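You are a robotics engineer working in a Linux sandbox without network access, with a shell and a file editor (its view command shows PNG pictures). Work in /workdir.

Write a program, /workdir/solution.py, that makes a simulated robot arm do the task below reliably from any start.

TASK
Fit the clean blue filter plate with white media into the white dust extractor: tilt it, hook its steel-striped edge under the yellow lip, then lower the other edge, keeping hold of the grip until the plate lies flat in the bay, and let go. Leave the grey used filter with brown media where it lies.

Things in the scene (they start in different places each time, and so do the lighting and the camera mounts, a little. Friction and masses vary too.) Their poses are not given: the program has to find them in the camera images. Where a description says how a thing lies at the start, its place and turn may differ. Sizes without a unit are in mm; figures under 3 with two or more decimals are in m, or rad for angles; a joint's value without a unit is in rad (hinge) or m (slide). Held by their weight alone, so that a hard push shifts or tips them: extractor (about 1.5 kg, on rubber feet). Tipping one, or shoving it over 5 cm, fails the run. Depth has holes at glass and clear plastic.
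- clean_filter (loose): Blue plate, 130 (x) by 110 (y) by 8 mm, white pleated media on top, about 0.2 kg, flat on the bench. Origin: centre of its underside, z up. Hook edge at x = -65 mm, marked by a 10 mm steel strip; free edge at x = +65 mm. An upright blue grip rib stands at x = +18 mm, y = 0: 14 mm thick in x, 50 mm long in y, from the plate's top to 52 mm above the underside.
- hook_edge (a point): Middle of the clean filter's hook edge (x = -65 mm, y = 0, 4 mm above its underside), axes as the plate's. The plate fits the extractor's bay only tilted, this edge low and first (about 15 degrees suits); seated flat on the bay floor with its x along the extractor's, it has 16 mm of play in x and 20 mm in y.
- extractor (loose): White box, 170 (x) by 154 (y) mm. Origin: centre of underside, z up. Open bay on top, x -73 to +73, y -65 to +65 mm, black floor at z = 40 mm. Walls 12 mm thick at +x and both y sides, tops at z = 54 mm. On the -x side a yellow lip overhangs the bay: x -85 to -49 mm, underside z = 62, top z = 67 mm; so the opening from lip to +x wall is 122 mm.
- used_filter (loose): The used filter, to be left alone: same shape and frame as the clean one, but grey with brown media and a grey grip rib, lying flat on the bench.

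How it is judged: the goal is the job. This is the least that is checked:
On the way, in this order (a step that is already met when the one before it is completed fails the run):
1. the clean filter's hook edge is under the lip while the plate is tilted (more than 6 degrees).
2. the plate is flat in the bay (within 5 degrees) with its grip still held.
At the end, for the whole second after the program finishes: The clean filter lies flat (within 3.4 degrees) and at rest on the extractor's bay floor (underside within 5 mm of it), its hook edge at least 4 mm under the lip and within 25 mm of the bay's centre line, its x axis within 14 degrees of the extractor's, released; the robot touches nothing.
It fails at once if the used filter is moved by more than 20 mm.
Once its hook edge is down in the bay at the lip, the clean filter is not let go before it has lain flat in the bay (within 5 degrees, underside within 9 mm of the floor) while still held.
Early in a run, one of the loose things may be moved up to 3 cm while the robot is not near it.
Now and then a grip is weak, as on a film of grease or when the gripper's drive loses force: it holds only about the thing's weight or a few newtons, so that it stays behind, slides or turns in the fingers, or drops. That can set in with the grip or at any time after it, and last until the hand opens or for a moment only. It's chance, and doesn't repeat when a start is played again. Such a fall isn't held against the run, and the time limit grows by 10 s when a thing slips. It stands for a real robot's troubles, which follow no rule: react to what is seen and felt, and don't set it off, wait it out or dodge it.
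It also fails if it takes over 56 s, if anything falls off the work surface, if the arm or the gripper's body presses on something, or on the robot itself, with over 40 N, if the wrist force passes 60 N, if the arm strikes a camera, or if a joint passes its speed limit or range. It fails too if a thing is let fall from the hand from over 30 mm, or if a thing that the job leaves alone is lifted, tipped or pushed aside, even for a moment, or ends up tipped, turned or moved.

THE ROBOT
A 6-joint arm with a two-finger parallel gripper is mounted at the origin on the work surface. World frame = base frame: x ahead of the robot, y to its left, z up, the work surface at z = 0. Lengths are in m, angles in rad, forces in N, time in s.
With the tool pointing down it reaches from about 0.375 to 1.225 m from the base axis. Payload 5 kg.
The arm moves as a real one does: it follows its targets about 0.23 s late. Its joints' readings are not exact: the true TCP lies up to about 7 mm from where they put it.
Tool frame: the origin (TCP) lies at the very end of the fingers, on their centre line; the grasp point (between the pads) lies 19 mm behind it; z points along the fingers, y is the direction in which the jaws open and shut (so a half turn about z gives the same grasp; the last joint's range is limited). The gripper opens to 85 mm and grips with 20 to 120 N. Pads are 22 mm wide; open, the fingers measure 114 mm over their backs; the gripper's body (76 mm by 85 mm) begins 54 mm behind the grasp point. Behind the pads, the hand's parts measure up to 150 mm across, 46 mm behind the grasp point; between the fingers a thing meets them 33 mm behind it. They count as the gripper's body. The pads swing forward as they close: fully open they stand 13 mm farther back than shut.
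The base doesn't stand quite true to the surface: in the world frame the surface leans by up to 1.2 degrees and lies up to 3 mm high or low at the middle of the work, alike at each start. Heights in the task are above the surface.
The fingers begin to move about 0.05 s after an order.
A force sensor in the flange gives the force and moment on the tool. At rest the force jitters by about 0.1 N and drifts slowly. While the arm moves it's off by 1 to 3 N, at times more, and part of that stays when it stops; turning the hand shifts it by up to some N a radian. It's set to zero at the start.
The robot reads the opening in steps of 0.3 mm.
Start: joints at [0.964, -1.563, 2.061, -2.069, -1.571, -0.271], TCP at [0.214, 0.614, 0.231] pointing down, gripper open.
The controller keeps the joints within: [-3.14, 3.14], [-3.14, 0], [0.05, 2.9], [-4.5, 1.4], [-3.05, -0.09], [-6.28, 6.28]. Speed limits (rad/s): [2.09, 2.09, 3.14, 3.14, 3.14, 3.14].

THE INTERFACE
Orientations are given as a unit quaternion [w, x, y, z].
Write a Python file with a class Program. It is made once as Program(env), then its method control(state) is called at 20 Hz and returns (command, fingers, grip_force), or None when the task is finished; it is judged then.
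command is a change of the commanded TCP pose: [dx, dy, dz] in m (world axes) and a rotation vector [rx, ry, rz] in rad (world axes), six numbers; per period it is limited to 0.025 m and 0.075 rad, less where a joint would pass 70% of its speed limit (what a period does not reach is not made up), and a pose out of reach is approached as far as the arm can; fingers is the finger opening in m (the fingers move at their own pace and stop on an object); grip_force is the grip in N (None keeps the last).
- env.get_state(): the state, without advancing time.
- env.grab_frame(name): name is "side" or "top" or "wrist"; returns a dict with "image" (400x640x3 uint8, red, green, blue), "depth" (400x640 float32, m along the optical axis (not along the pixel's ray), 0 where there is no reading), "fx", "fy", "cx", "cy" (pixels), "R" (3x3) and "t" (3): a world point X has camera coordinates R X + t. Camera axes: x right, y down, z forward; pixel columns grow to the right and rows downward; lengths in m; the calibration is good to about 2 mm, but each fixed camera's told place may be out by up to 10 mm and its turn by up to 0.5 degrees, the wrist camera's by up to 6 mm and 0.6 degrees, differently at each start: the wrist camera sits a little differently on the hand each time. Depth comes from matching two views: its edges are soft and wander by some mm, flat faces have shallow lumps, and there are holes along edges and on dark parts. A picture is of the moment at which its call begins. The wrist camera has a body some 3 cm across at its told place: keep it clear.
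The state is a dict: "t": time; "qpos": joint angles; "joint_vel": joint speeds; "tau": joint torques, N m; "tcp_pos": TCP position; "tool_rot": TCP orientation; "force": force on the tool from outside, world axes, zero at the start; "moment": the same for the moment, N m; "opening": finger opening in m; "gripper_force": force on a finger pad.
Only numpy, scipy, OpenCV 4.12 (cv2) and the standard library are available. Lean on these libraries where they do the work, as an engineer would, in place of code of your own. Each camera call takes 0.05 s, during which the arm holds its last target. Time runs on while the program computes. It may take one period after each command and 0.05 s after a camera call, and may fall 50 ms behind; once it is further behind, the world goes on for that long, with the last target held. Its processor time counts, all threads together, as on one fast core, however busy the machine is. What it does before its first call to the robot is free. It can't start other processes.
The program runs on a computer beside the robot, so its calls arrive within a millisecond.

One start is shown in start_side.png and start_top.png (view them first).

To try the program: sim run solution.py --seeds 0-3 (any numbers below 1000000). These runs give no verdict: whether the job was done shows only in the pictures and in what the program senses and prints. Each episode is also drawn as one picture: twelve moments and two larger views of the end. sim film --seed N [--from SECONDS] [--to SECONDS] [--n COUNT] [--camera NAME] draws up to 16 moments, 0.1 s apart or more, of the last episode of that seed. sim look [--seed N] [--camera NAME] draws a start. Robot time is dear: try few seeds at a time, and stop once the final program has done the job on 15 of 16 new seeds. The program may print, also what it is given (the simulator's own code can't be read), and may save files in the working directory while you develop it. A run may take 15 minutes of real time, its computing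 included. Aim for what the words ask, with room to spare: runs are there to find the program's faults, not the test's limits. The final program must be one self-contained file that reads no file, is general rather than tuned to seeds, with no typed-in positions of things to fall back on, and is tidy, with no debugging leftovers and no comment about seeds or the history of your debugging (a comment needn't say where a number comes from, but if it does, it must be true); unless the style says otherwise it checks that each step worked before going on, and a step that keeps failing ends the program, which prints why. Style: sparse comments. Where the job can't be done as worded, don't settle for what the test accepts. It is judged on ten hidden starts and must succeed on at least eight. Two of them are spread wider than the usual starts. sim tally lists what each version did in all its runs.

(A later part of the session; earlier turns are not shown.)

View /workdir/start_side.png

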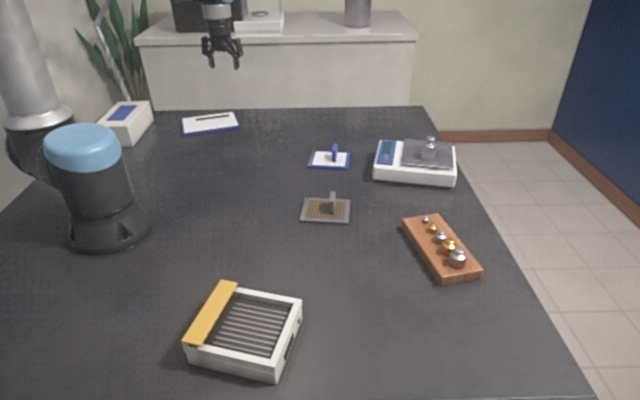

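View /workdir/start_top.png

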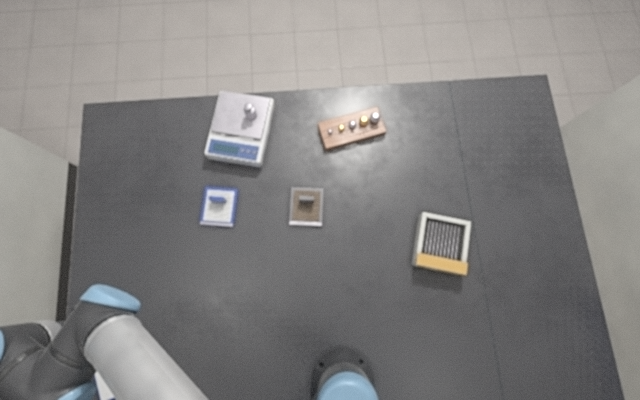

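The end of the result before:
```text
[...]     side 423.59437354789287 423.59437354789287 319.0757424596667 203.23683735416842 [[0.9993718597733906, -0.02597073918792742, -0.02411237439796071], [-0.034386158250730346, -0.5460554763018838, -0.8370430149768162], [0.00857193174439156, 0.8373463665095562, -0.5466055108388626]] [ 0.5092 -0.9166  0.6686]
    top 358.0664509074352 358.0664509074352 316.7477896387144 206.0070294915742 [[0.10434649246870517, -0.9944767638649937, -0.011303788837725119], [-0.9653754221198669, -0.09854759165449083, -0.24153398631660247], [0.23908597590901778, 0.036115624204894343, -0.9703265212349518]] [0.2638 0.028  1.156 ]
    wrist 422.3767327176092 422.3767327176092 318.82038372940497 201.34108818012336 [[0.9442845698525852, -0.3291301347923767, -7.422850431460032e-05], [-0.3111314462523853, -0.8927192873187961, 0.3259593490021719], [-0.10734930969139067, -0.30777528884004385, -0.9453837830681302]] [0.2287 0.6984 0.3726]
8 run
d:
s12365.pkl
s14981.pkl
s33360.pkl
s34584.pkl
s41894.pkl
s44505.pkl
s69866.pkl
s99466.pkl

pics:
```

```bash
cd /workdir; cat > v.py <<'E'
import pickle,cv2,numpy as np
ks=[99466,44505,14981,69866,41894,34584,12365,33360]
D=[pickle.load(open(f"d/s{k}.pkl","rb")) for k in ks]
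ims=[d[1]['top']['image'] for d in D]+[D[0][1]['wrist']['image']]
cv2.imwrite('a.png',np.vstack([np.hstack(ims[i:i+3]) for i in (0,3,6)])[...,::-1])
E
python3 v.py
```

View /workdir/a.png

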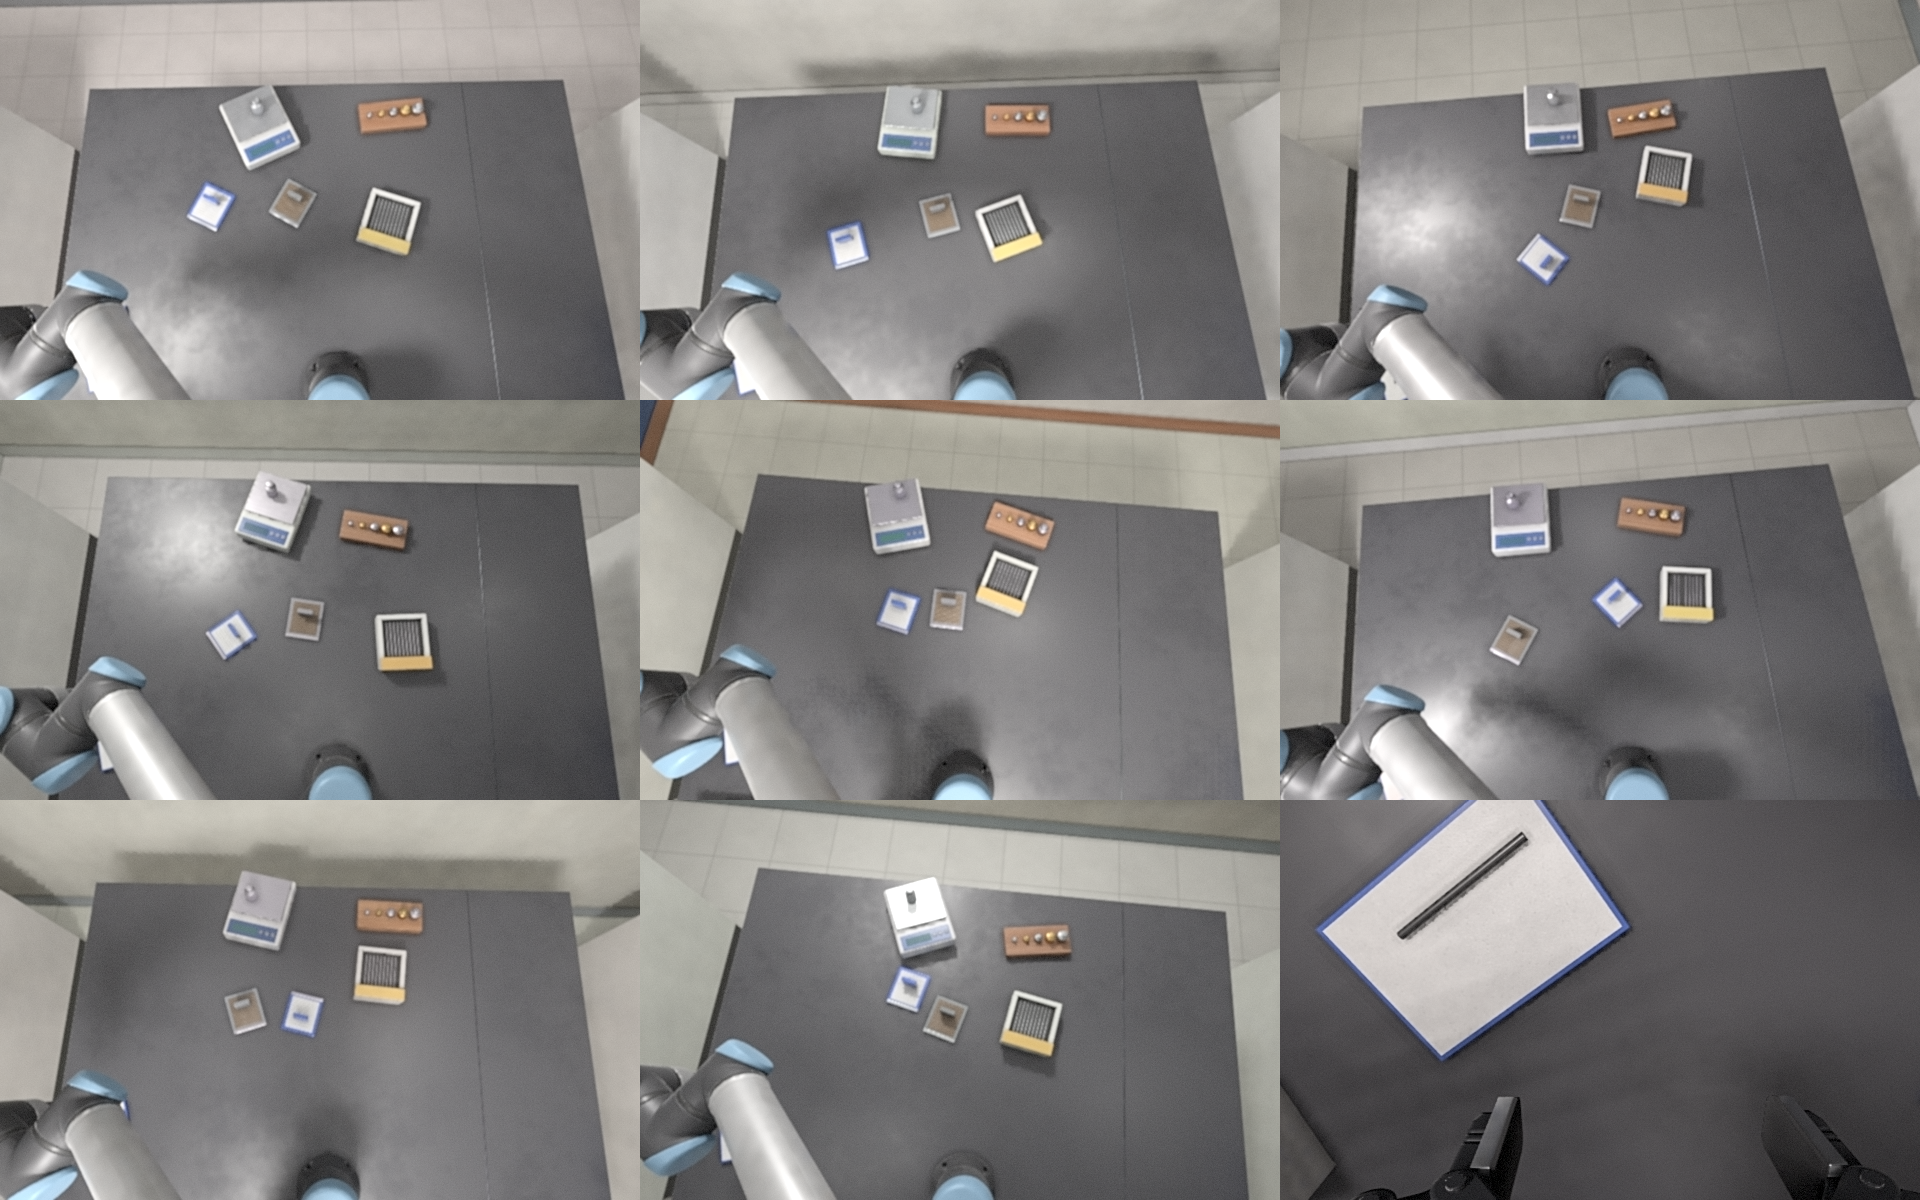

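```bash
cd /workdir; cat > v.py <<'E'
import pickle,cv2,numpy as np
ks=[99466,44505,14981,69866,41894,34584,12365,33360]
D=[pickle.load(open(f"d/s{k}.pkl","rb")) for k in ks]
def cloud(f):
    v,u=np.mgrid[:400,:640]; z=f['depth']
    return (np.dstack([(u-f['cx'])/f['fx']*z,(v-f['cy'])/f['fy']*z,z])-f['t'])@f['R']
rows=[]
for d in D:
  for n in ('top','side','wrist'):
    f=d[1][n];P=cloud(f);m=(f['depth']>0)&(abs(P[...,2])<.04)
    Q=P[m]
    for th in (.02,.01,.005,.005):
        c=np.linalg.lstsq(np.c_[Q[:,:2],np.ones(len(Q))],Q[:,2],rcond=None)[0];r=Q[:,2]-Q[:,:2]@c[:2]-c[2];Q=Q[abs(r)<th]
    print(n,c.round(4),r.std().round(4))
    if n=='top':
        h=P[...,2]-P[...,:2]@c[:2]-c[2]
        hv=cv2.applyColorMap(np.clip((h+.01)/.09*255,0,255).astype('u1'),cv2.COLORMAP_JET);hv[f['depth']==0]=0
        rows.append(cv2.resize(np.hstack([f['image'][120:290,160:460,::-1],hv[120:290,160:460]]),None,fx=3,fy=3,interpolation=0))
cv2.imwrite('a.png',np.vstack([rows[0],rows[2],rows[7]]))
E
python3 v.py
```

View /workdir/a.png

```text
top [0.0001 0.0208 0.0011] 0.0024
side [-0.0059  0.0214  0.0025] 0.0021
wrist [-0.0148  0.0206 -0.0008] 0.0011
top [-0.0018  0.0256 -0.0062] 0.0024
side [-0.0025  0.0169 -0.0062] 0.0021
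wrist [-0.0091  0.018  -0.0014] 0.0011
top [0.0047 0.0203 0.0042] 0.0024
side [ 0.0074  0.0207 -0.0058] 0.0021
wrist [-0.0011  0.0184 -0.0024] 0.0011
top [0.0001 0.0137 0.0113] 0.0024
side [ 0.0031  0.0107 -0.009 ] 0.0021
wrist [-0.0114  0.019  -0.0006] 0.0011
top [ 0.0001  0.0217 -0.0112] 0.0024
side [-0.0041  0.0205  0.0047] 0.0021
wrist [-0.0095  0.0177 -0.0062] 0.0011
top [-0.      0.0199 -0.005 ] 0.0024
side [0.0029 0.0218 0.0025] 0.0022
wrist [-0.0049  0.0203 -0.0061] 0.0011
top [ 0.0031  0.0148 -0.0016] 0.0024
side [ 0.0082  0.017  -0.0031] 0.0021
wrist [-0.0105  0.0181  0.0034] 0.0011
top [ 0.0084  0.0187 -0.0074] 0.0024
side [ 0.0001  0.0185 -0.0001] 0.0021
wrist [-0.0066  0.0136  0.0016] 0.0011
```

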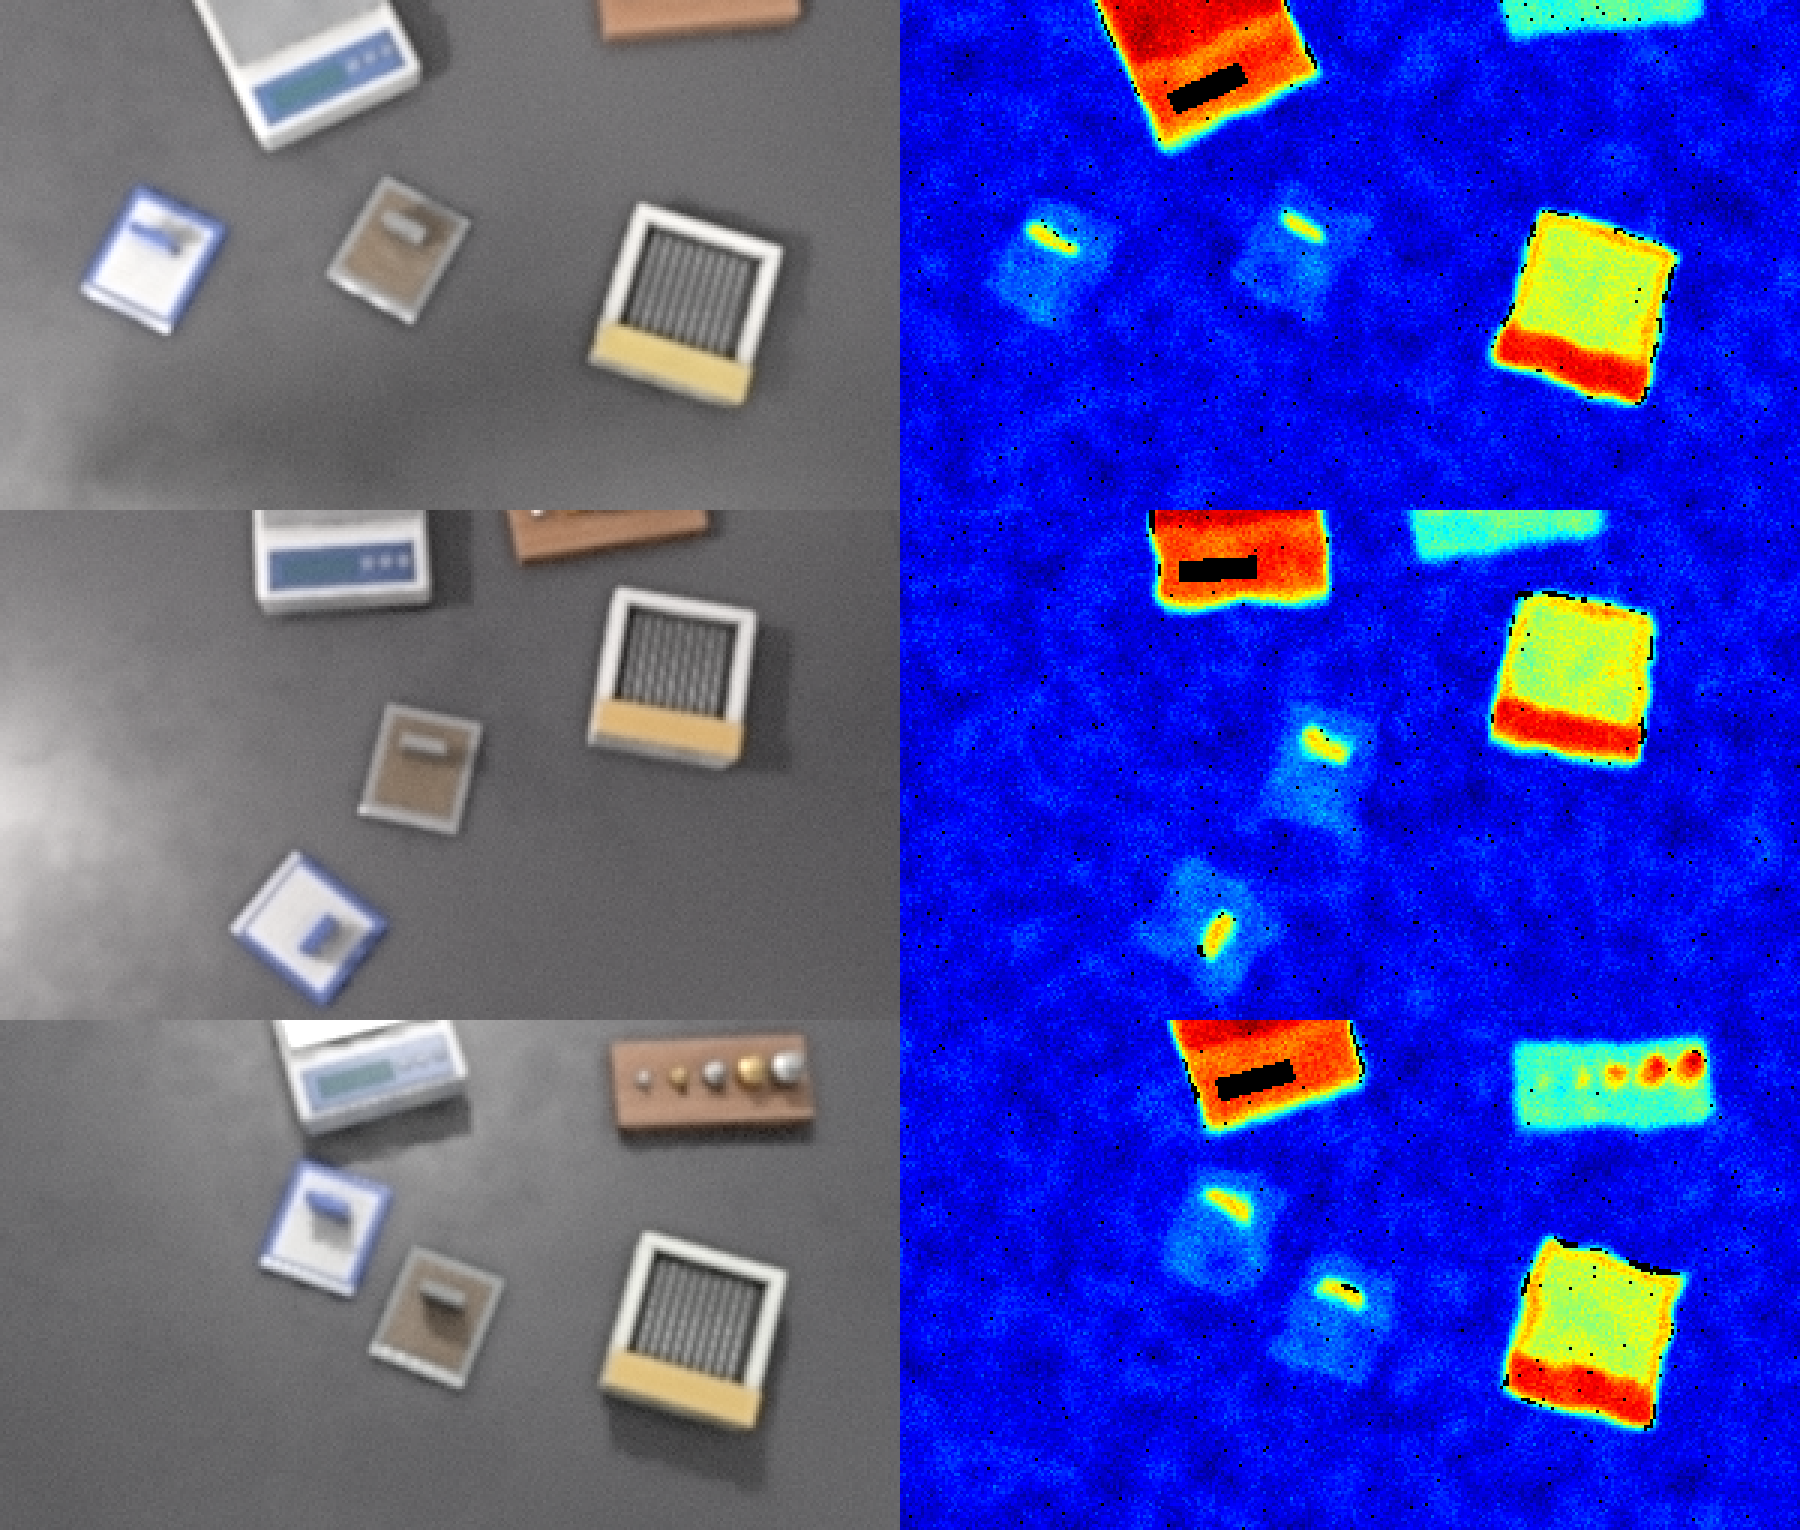

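```bash
cd /workdir; cat > ex.py <<'E'
import numpy as np, cv2, pickle
from scipy.spatial.transform import Rotation as Rot
def cloud(f):
    v,u=np.mgrid[:400,:640]; z=f['depth']
    return (np.dstack([(u-f['cx'])/f['fx']*z,(v-f['cy'])/f['fy']*z,z])-f['t'])@f['R']
def coarse(f):
    P=cloud(f);ok=f['depth']>0;Q=P[ok&(abs(P[...,2])<.04)][::20]
    for th in (.02,.01,.005,.005):
        c=np.linalg.lstsq(np.c_[Q[:,:2],np.ones(len(Q))],Q[:,2],rcond=None)[0];r=Q[:,2]-Q[:,:2]@c[:2]-c[2];Q=Q[abs(r)<th]
    h=P[...,2]-P[...,:2]@c[:2]-c[2]
    r,g,b=f['image'].astype('f4').transpose(2,0,1)
    bl=((b-g)>18)&ok&(abs(h-.025)<.035)
    n,L=cv2.connectedComponents(cv2.dilate(bl.astype('u1'),np.ones((5,5))))
    for i in range(1,n):
        p=P[(L==i)&bl][:,:2].astype('f4')
        if len(p)<50: continue
        (x,y),wh,a=cv2.minAreaRect(p)
        if .09<min(wh) and max(wh)<.15:
            rib=P[(np.hypot(P[...,0]-x,P[...,1]-y)<.05)&(h>.03)&ok].mean(0)[:2]-(x,y)
            A=np.radians(a)+np.arange(4)*np.pi/2
            pl=(x,y,A[np.argmax(np.cos(A)*rib[0]+np.sin(A)*rib[1])])
    ye=(g-b>40)&(r>=g)&(abs(h-.065)<.015)
    n,L,S,_=cv2.connectedComponentsWithStats(ye.astype('u1'));i=1+S[1:,4].argmax()
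    (x,y),wh,a=cv2.minAreaRect(P[L==i][:,:2].astype('f4'))
    d=P[(np.hypot(P[...,0]-x,P[...,1]-y)<.075)&(h>.03)&ok].mean(0)[:2]-(x,y)
    A=np.radians(a)+np.arange(4)*np.pi/2;a=A[np.argmax(np.cos(A)*d[0]+np.sin(A)*d[1])]
    return pl,(x+.067*np.cos(a),y+.067*np.sin(a),a)
DOWN=Rot.from_matrix([[0,1,0],[1,0,0],[0,0,-1]])
class Program:
    def __init__(s, env): s.env=env; s.g=None; s.log=[]; s.fr={}
    def control(s, st):
        s.st=st
        if s.g is None:
            s.p=st['tcp_pos'].copy(); s.R=Rot.from_quat(np.roll(st['tool_rot'],-1)); s.o=.085; s.g=s.run()
        s.log.append((st,s.p.copy(),s.R.as_matrix()))
        c=next(s.g,None)
        return None if c is None else (c,s.o,60)
    def move(s,p,R,T,w=14):
        p0,R0=s.p,s.R; rv=(R*R0.inv()).as_rotvec(); n=int(T*20)
        for i in range(1,n+1):
            u=.5-.5*np.cos(np.pi*i/n); q=p0+(p-p0)*u; Q=Rot.from_rotvec(rv*u)*R0
            c=np.r_[q-s.p,(Q*s.R.inv()).as_rotvec()]; s.p,s.R=q,Q; yield c
        for i in range(w): yield np.zeros(6)
    def snap(s,n): s.fr[n]=(s.env.get_state(),s.env.grab_frame('wrist'))
    def run(s):
        f=s.env.grab_frame('top');pl,ex=coarse(f);print(pl,ex)
        k=int(abs(f['t'][0])*1e7)%100000
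        def at(o,x,y,z,t=0):
            R=Rot.from_rotvec([.02,0,0])*Rot.from_euler('z',o[2]); return np.array([o[0],o[1],.02*o[1]])+R.apply([x,y,z]),R*Rot.from_euler('y',-t)*DOWN
        yield from s.move(*at(ex,.01,-.02,.2),3); s.snap('e1')
        yield from s.move(*at(ex,.01,-.03,.14),1); s.snap('e2')
        yield from s.move(*at(pl,.018,-.02,.14),3.5); s.snap('p1')
        yield from s.move(*at(pl,.018,0,.08),1); s.snap('p2')
        yield from s.move(*at(pl,.018,0,.025),1); s.snap('p3')
        s.o=0
        yield from s.move(s.p,s.R,1); s.snap('p4')
        yield from s.move(*at(pl,.018,0,.14),1); s.snap('h1')
        yield from s.move(*at(ex,.04,0,.14,.26),3.5); s.snap('h2')
        yield from s.move(*at(ex,.04,0,.11,.26),1); s.snap('h3')
        pickle.dump((s.fr,s.log,pl,ex),open(f'/workdir/d/e{k}.pkl','wb'))
E
sim run ex.py --seeds 0,7 ; ls d; cat > v.py <<'E'
import pickle,cv2,numpy as np
from ex import cloud
fr,log,pl,ex=pickle.load(open("d/e99466.pkl","rb"))
ims=[f['image'][...,::-1] for s,f in fr.values()]
cv2.imwrite('a.png',np.vstack([np.hstack(ims[i:i+3]) for i in (0,3,6)]))
ims=[]
for s,f in fr.values():
    P=cloud(f);h=P[...,2]-.02*P[...,1]
    hv=cv2.applyColorMap((((h+.01)/.08*255)%255).astype('u1'),cv2.COLORMAP_JET);hv[f['depth']==0]=0;ims.append(hv)
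cv2.imwrite('b.png',np.vstack([np.hstack(ims[i:i+3]) for i in (0,3,6)]))
np.set_printoptions(precision=2,suppress=True,linewidth=200)
for s,p,R in log[::6]: print(round(s['t'],2),(s['tcp_pos']-p)*1e3,s['force'],s['moment'],round(s['opening'],4),round(s['gripper_force'],1),abs(s['joint_vel']).max().round(2))
E
python3 v.py
```

View /workdir/a.png

View /workdir/b.png

```text
seed 0: ran (24.1 s)
  peaks (forces smoothed over 0.04 s; joint_speed as a share of its limit): {'wrist_N': 5.55, 'joint_speed': 0.56}
  printed:
    (0.5686736702919006, 0.39198464155197144, np.float64(5.812346083041711)) (np.float64(0.4893254991967451), np.float64(-0.18171632095240586), np.float64(5.936918705402503))
seed 7: ran (24.1 s)
  peaks (forces smoothed over 0.04 s; joint_speed as a share of its limit): {'wrist_N': 18.52, 'joint_speed': 0.54}
  printed:
    (0.5988969206809998, 0.23793721199035645, np.float64(6.0572452503003)) (np.float64(0.5095232408056405), np.float64(-0.17111350239044115), np.float64(6.089146324891977))
seed 0 drawn, picture: /workdir/pics/film_10_0.png
seed 7 drawn, picture: /workdir/pics/film_10_7.png
2 run
e33360.pkl
e99466.pkl
s12365.pkl
s14981.pkl
s33360.pkl
s34584.pkl
s41894.pkl
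s44505.pkl
s69866.pkl
s99466.pkl
0.0 [0. 0. 0.] [0. 0. 0.] [-0. -0.  0.] 0.0853 0.0 0.0
0.35 [-5.5  16.37  0.72] [-0.46  1.53  0.35] [ 0.08  0.05 -0.01] 0.0849 0.0 0.07
0.65 [-14.18  42.98   2.01] [-0.71  2.    0.25] [ 0.11  0.03 -0.01] 0.0849 0.0 0.25
0.95 [-21.22  66.16   3.41] [-1.01  0.11 -0.65] [ 0.08  0.04 -0.  ] 0.0849 0.0 0.49
1.25 [-25.75  82.75   4.51] [-0.66  0.6   0.11] [ 0.04  0.02 -0.  ] 0.0849 0.0 0.8
1.55 [-27.75  91.5    4.8 ] [-0.36  1.43 -0.01] [ 0.03 -0.    0.  ] 0.0849 0.0 1.1
1.85 [-27.39  92.18   4.28] [ 0.82  0.17 -0.7 ] [-0.02 -0.    0.  ] 0.0849 0.0 1.15
2.15 [-24.82  83.86   3.77] [-0.92  1.08 -0.65] [-0.02 -0.03  0.01] 0.0849 0.0 0.88
2.45 [-20.09  66.42   3.33] [-0.34  0.92 -0.47] [-0.06 -0.02 -0.01] 0.0849 0.0 0.54
2.75 [-13.15  42.14   2.24] [ 0.29  0.51 -0.84] [-0.1  -0.02 -0.01] 0.0849 0.0 0.3
3.05 [-4.41 13.93  0.75] [ 0.54 -0.8   0.05] [-0.11 -0.06 -0.01] 0.0849 0.0 0.14
3.35 [-0.34  1.05  0.05] [-0.38  0.05  0.23] [-0.03 -0.02 -0.01] 0.0849 0.0 0.01
3.65 [-0.02  0.07  0.  ] [-0.75  0.7  -0.14] [-0.02 -0.01 -0.  ] 0.0849 0.0 0.0
4.0 [0.33 0.7  5.32] [-1.05  1.    0.05] [ 0.01  0.01 -0.01] 0.0849 0.0 0.03
4.3 [ 1.11  2.31 17.58] [0.26 0.04 0.13] [-0.03 -0.03 -0.01] 0.0849 0.0 0.16
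4.6 [ 1.04  2.22 16.81] [0.2  0.49 0.09] [-0.03 -0.    0.01] 0.0849 0.0 0.2
4.9 [0.17 0.55 3.7 ] [ 0.02  0.15 -0.27] [-0.01  0.    0.  ] 0.0849 0.0 0.08
5.2 [0.   0.05 0.23] [-0.59 -0.17  0.07] [-0.03 -0.01  0.  ] 0.0849 0.0 0.01
5.5 [-0.    0.01  0.02] [-0.48 -0.12  0.05] [-0.02  0.   -0.01] 0.0849 0.0 0.0
5.85 [-1.26 -8.49 -0.16] [-0.02 -0.16 -0.18] [-0.05  0.   -0.01] 0.0849 0.0 0.05
6.15 [ -3.3  -22.57  -0.43] [-0.03 -0.2   0.28] [-0.07 -0.   -0.  ] 0.0849 0.0 0.17
6.45 [ -5.06 -35.47  -0.69] [-0.35 -0.12 -0.3 ] [-0.05 -0.01 -0.  ] 0.0849 0.0 0.3
6.75 [ -6.37 -45.88  -0.9 ] [ 0.1  -0.61  0.17] [-0.05 -0.01  0.01] 0.0849 0.0 0.42
7.05 [ -7.2  -53.06  -1.03] [-0.01 -1.03  0.55] [-0.05 -0.   -0.  ] 0.0849 0.0 0.52
7.35 [ -7.55 -56.48  -1.14] [ 1.13 -0.33  0.72] [-0.05 -0.01  0.01] 0.0849 0.0 0.57
7.65 [ -7.4  -55.84  -1.  ] [-0.39 -0.96 -0.21] [-0.05 -0.02  0.  ] 0.0849 0.0 0.55
7.95 [ -6.78 -51.11  -0.86] [-0.1   0.28  0.52] [-0.02 -0.02  0.  ] 0.0849 0.0 0.48
8.25 [ -5.7  -42.61  -0.67] [ 0.7  -0.86  0.08] [-0.03 -0.02  0.01] 0.0849 0.0 0.38
8.55 [ -4.22 -30.98  -0.5 ] [ 0.55 -0.34 -0.32] [ 0.01 -0.03  0.01] 0.0849 0.0 0.27
8.85 [ -2.38 -17.15  -0.27] [ 0.29  0.23 -0.54] [-0.   -0.04  0.  ] 0.0849 0.0 0.16
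9.15 [-0.46 -3.31 -0.05] [1.05 0.09 0.08] [ 0.01 -0.05 -0.  ] 0.0849 0.0 0.05
9.45 [-0.04 -0.2  -0.  ] [ 0.76 -0.33 -0.24] [-0.04 -0.02 -0.01] 0.0849 0.0 0.0
9.75 [-0.   -0.01  0.01] [ 0.54 -0.87 -0.2 ] [-0.06 -0.03  0.  ] 0.0849 0.0 0.0
10.1 [-1.43 -3.12 10.  ] [ 0.99 -0.22  0.96] [-0.04 -0.01 -0.01] 0.0849 0.0 0.06
10.4 [-2.75 -6.02 19.09] [0.6  0.3  0.56] [-0.05 -0.02 -0.01] 0.0849 0.0 0.15
10.7 [-1.93 -4.14 12.99] [ 1.4  -0.25  0.88] [-0.02 -0.04 -0.01] 0.0849 0.0 0.14
11.0 [-0.3  -0.53  1.48] [ 1.2  -0.06 -0.71] [-0.01 -0.03 -0.  ] 0.0849 0.0 0.03
11.3 [-0.03 -0.03  0.08] [ 0.28 -0.43 -0.11] [-0.05 -0.01  0.02] 0.0849 0.0 0.0
11.65 [ 0.   -0.02  1.35] [ 0.2  -0.13 -0.04] [-0.05 -0.02  0.01] 0.0849 0.0 0.0
11.95 [ 0.1  -0.21 13.22] [ 1.72 -0.45  0.07] [-0.03 -0.04 -0.01] 0.0849 0.0 0.09
12.25 [ 0.11 -0.3  17.32] [0.54 0.79 0.36] [-0.02 -0.01 -0.  ] 0.0849 0.0 0.16
12.55 [-0.02 -0.16  7.34] [0.76 0.33 0.5 ] [-0.03 -0.03  0.01] 0.0849 0.0 0.1
12.85 [-0.03 -0.02  0.53] [0.85 0.01 0.32] [-0.04 -0.04 -0.01] 0.0849 0.0 0.01
13.15 [-0.   -0.    0.03] [ 1.33 -0.31  0.37] [-0.03 -0.05  0.  ] 0.0849 0.0 0.0
13.5 [0.   0.01 0.01] [ 1.03 -0.29  0.39] [-0.03 -0.02 -0.01] 0.0657 0.0 0.0
13.8 [-0.02  0.03  0.01] [ 0.16 -0.22  0.86] [0.03 0.14 0.02] 0.0195 0.3 0.0
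14.1 [0.21 0.07 0.2 ] [1.23 0.08 2.99] [ 0.09  0.01 -0.04] 0.0128 59.7 0.0
14.4 [0.21 0.07 0.2 ] [ 1.54 -0.01  2.54] [ 0.08 -0.01 -0.02] 0.0128 59.7 0.0
14.7 [0.21 0.07 0.19] [ 1.46 -0.21  3.02] [ 0.08  0.   -0.03] 0.0128 59.7 0.0
15.0 [0.22 0.06 0.19] [ 1.28 -0.06  2.63] [ 0.08 -0.01 -0.01] 0.0128 59.7 0.0
15.35 [ -0.27   0.23 -19.4 ] [ 0.86 -0.51 -3.5 ] [-0.07 -0.03 -0.01] 0.0128 59.1 0.11
15.65 [ -0.03   0.71 -36.99] [ 1.35 -1.19 -3.06] [-0.07 -0.04  0.  ] 0.0128 59.1 0.31
15.95 [  0.27   0.61 -25.23] [ 0.71  0.21 -1.86] [-0.08 -0.04 -0.  ] 0.0128 59.1 0.28
16.25 [ 0.09  0.11 -3.  ] [ 0.82 -0.43 -1.62] [-0.06 -0.03  0.01] 0.0128 59.1 0.05
16.55 [-0.12 -0.03 -0.34] [ 0.82  0.4  -2.47] [-0.06 -0.05 -0.02] 0.0128 59.1 0.01
16.9 [-0.03  1.11 -0.16] [ 1.04  0.35 -2.58] [-0.05 -0.04  0.  ] 0.0128 59.1 0.0
17.2 [ 1.19 13.09  0.1 ] [ 0.99  0.19 -2.38] [-0.   -0.05  0.  ] 0.0128 59.1 0.06
17.5 [ 2.66 26.97  0.38] [ 0.7   0.71 -2.35] [ 0.01 -0.03 -0.  ] 0.0128 59.1 0.16
17.8 [ 4.08 39.07  0.7 ] [ 1.    0.59 -1.51] [0.03 0.03 0.  ] 0.0128 59.1 0.27
18.1 [ 5.24 48.3   0.94] [-0.14  0.05 -2.25] [ 0.03  0.1  -0.01] 0.0128 59.1 0.38
18.4 [ 6.02 54.07  1.08] [ 0.78  0.84 -1.95] [ 0.06  0.18 -0.01] 0.0128 59.0 0.48
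18.7 [ 6.34 56.    1.08] [ 1.18 -0.21 -2.7 ] [0.07 0.26 0.02] 0.0128 59.0 0.54
19.0 [ 6.13 53.98  0.97] [-0.15 -1.   -2.26] [0.1  0.36 0.01] 0.0128 59.0 0.56
19.3 [ 5.44 48.11  0.8 ] [-1.06  0.06 -2.12] [0.1  0.45 0.  ] 0.0128 59.0 0.52
19.6 [ 4.3  38.72  0.59] [ 0.69  0.47 -3.  ] [0.12 0.51 0.  ] 0.0128 59.1 0.42
19.9 [ 2.84 26.47  0.34] [-0.69 -0.37 -2.07] [ 0.13  0.55 -0.01] 0.0128 59.1 0.29
20.2 [ 1.22 12.27  0.06] [ 0.11 -0.18 -2.19] [0.13 0.6  0.01] 0.0128 59.1 0.15
20.5 [ 0.03  1.45 -0.15] [ 0.59  0.15 -2.61] [0.17 0.59 0.01] 0.0128 59.1 0.03
20.8 [-0.12  0.19 -0.17] [ 0.53  0.51 -2.34] [ 0.2  0.6 -0. ] 0.0128 59.1 0.0
21.15 [-0.13  0.09  0.55] [ 0.46  0.75 -2.41] [ 0.21  0.6  -0.  ] 0.0128 59.1 0.0
21.45 [-0.07 -0.04  7.04] [ 0.04  0.6  -2.2 ] [0.22 0.61 0.02] 0.0128 59.1 0.07
21.75 [-0.09 -0.12  9.25] [ 0.38  1.51 -2.01] [0.2  0.57 0.02] 0.0128 59.1 0.12
22.05 [-0.14  0.03  3.85] [-0.22  0.21 -1.76] [0.2  0.63 0.01] 0.0128 59.1 0.08
22.35 [-0.14  0.11  0.13] [ 0.06  0.67 -2.15] [0.18 0.6  0.01] 0.0128 59.1 0.01
22.65 [-0.13  0.12 -0.15] [ 0.15  0.19 -1.95] [0.22 0.6  0.01] 0.0128 59.1 0.0
```

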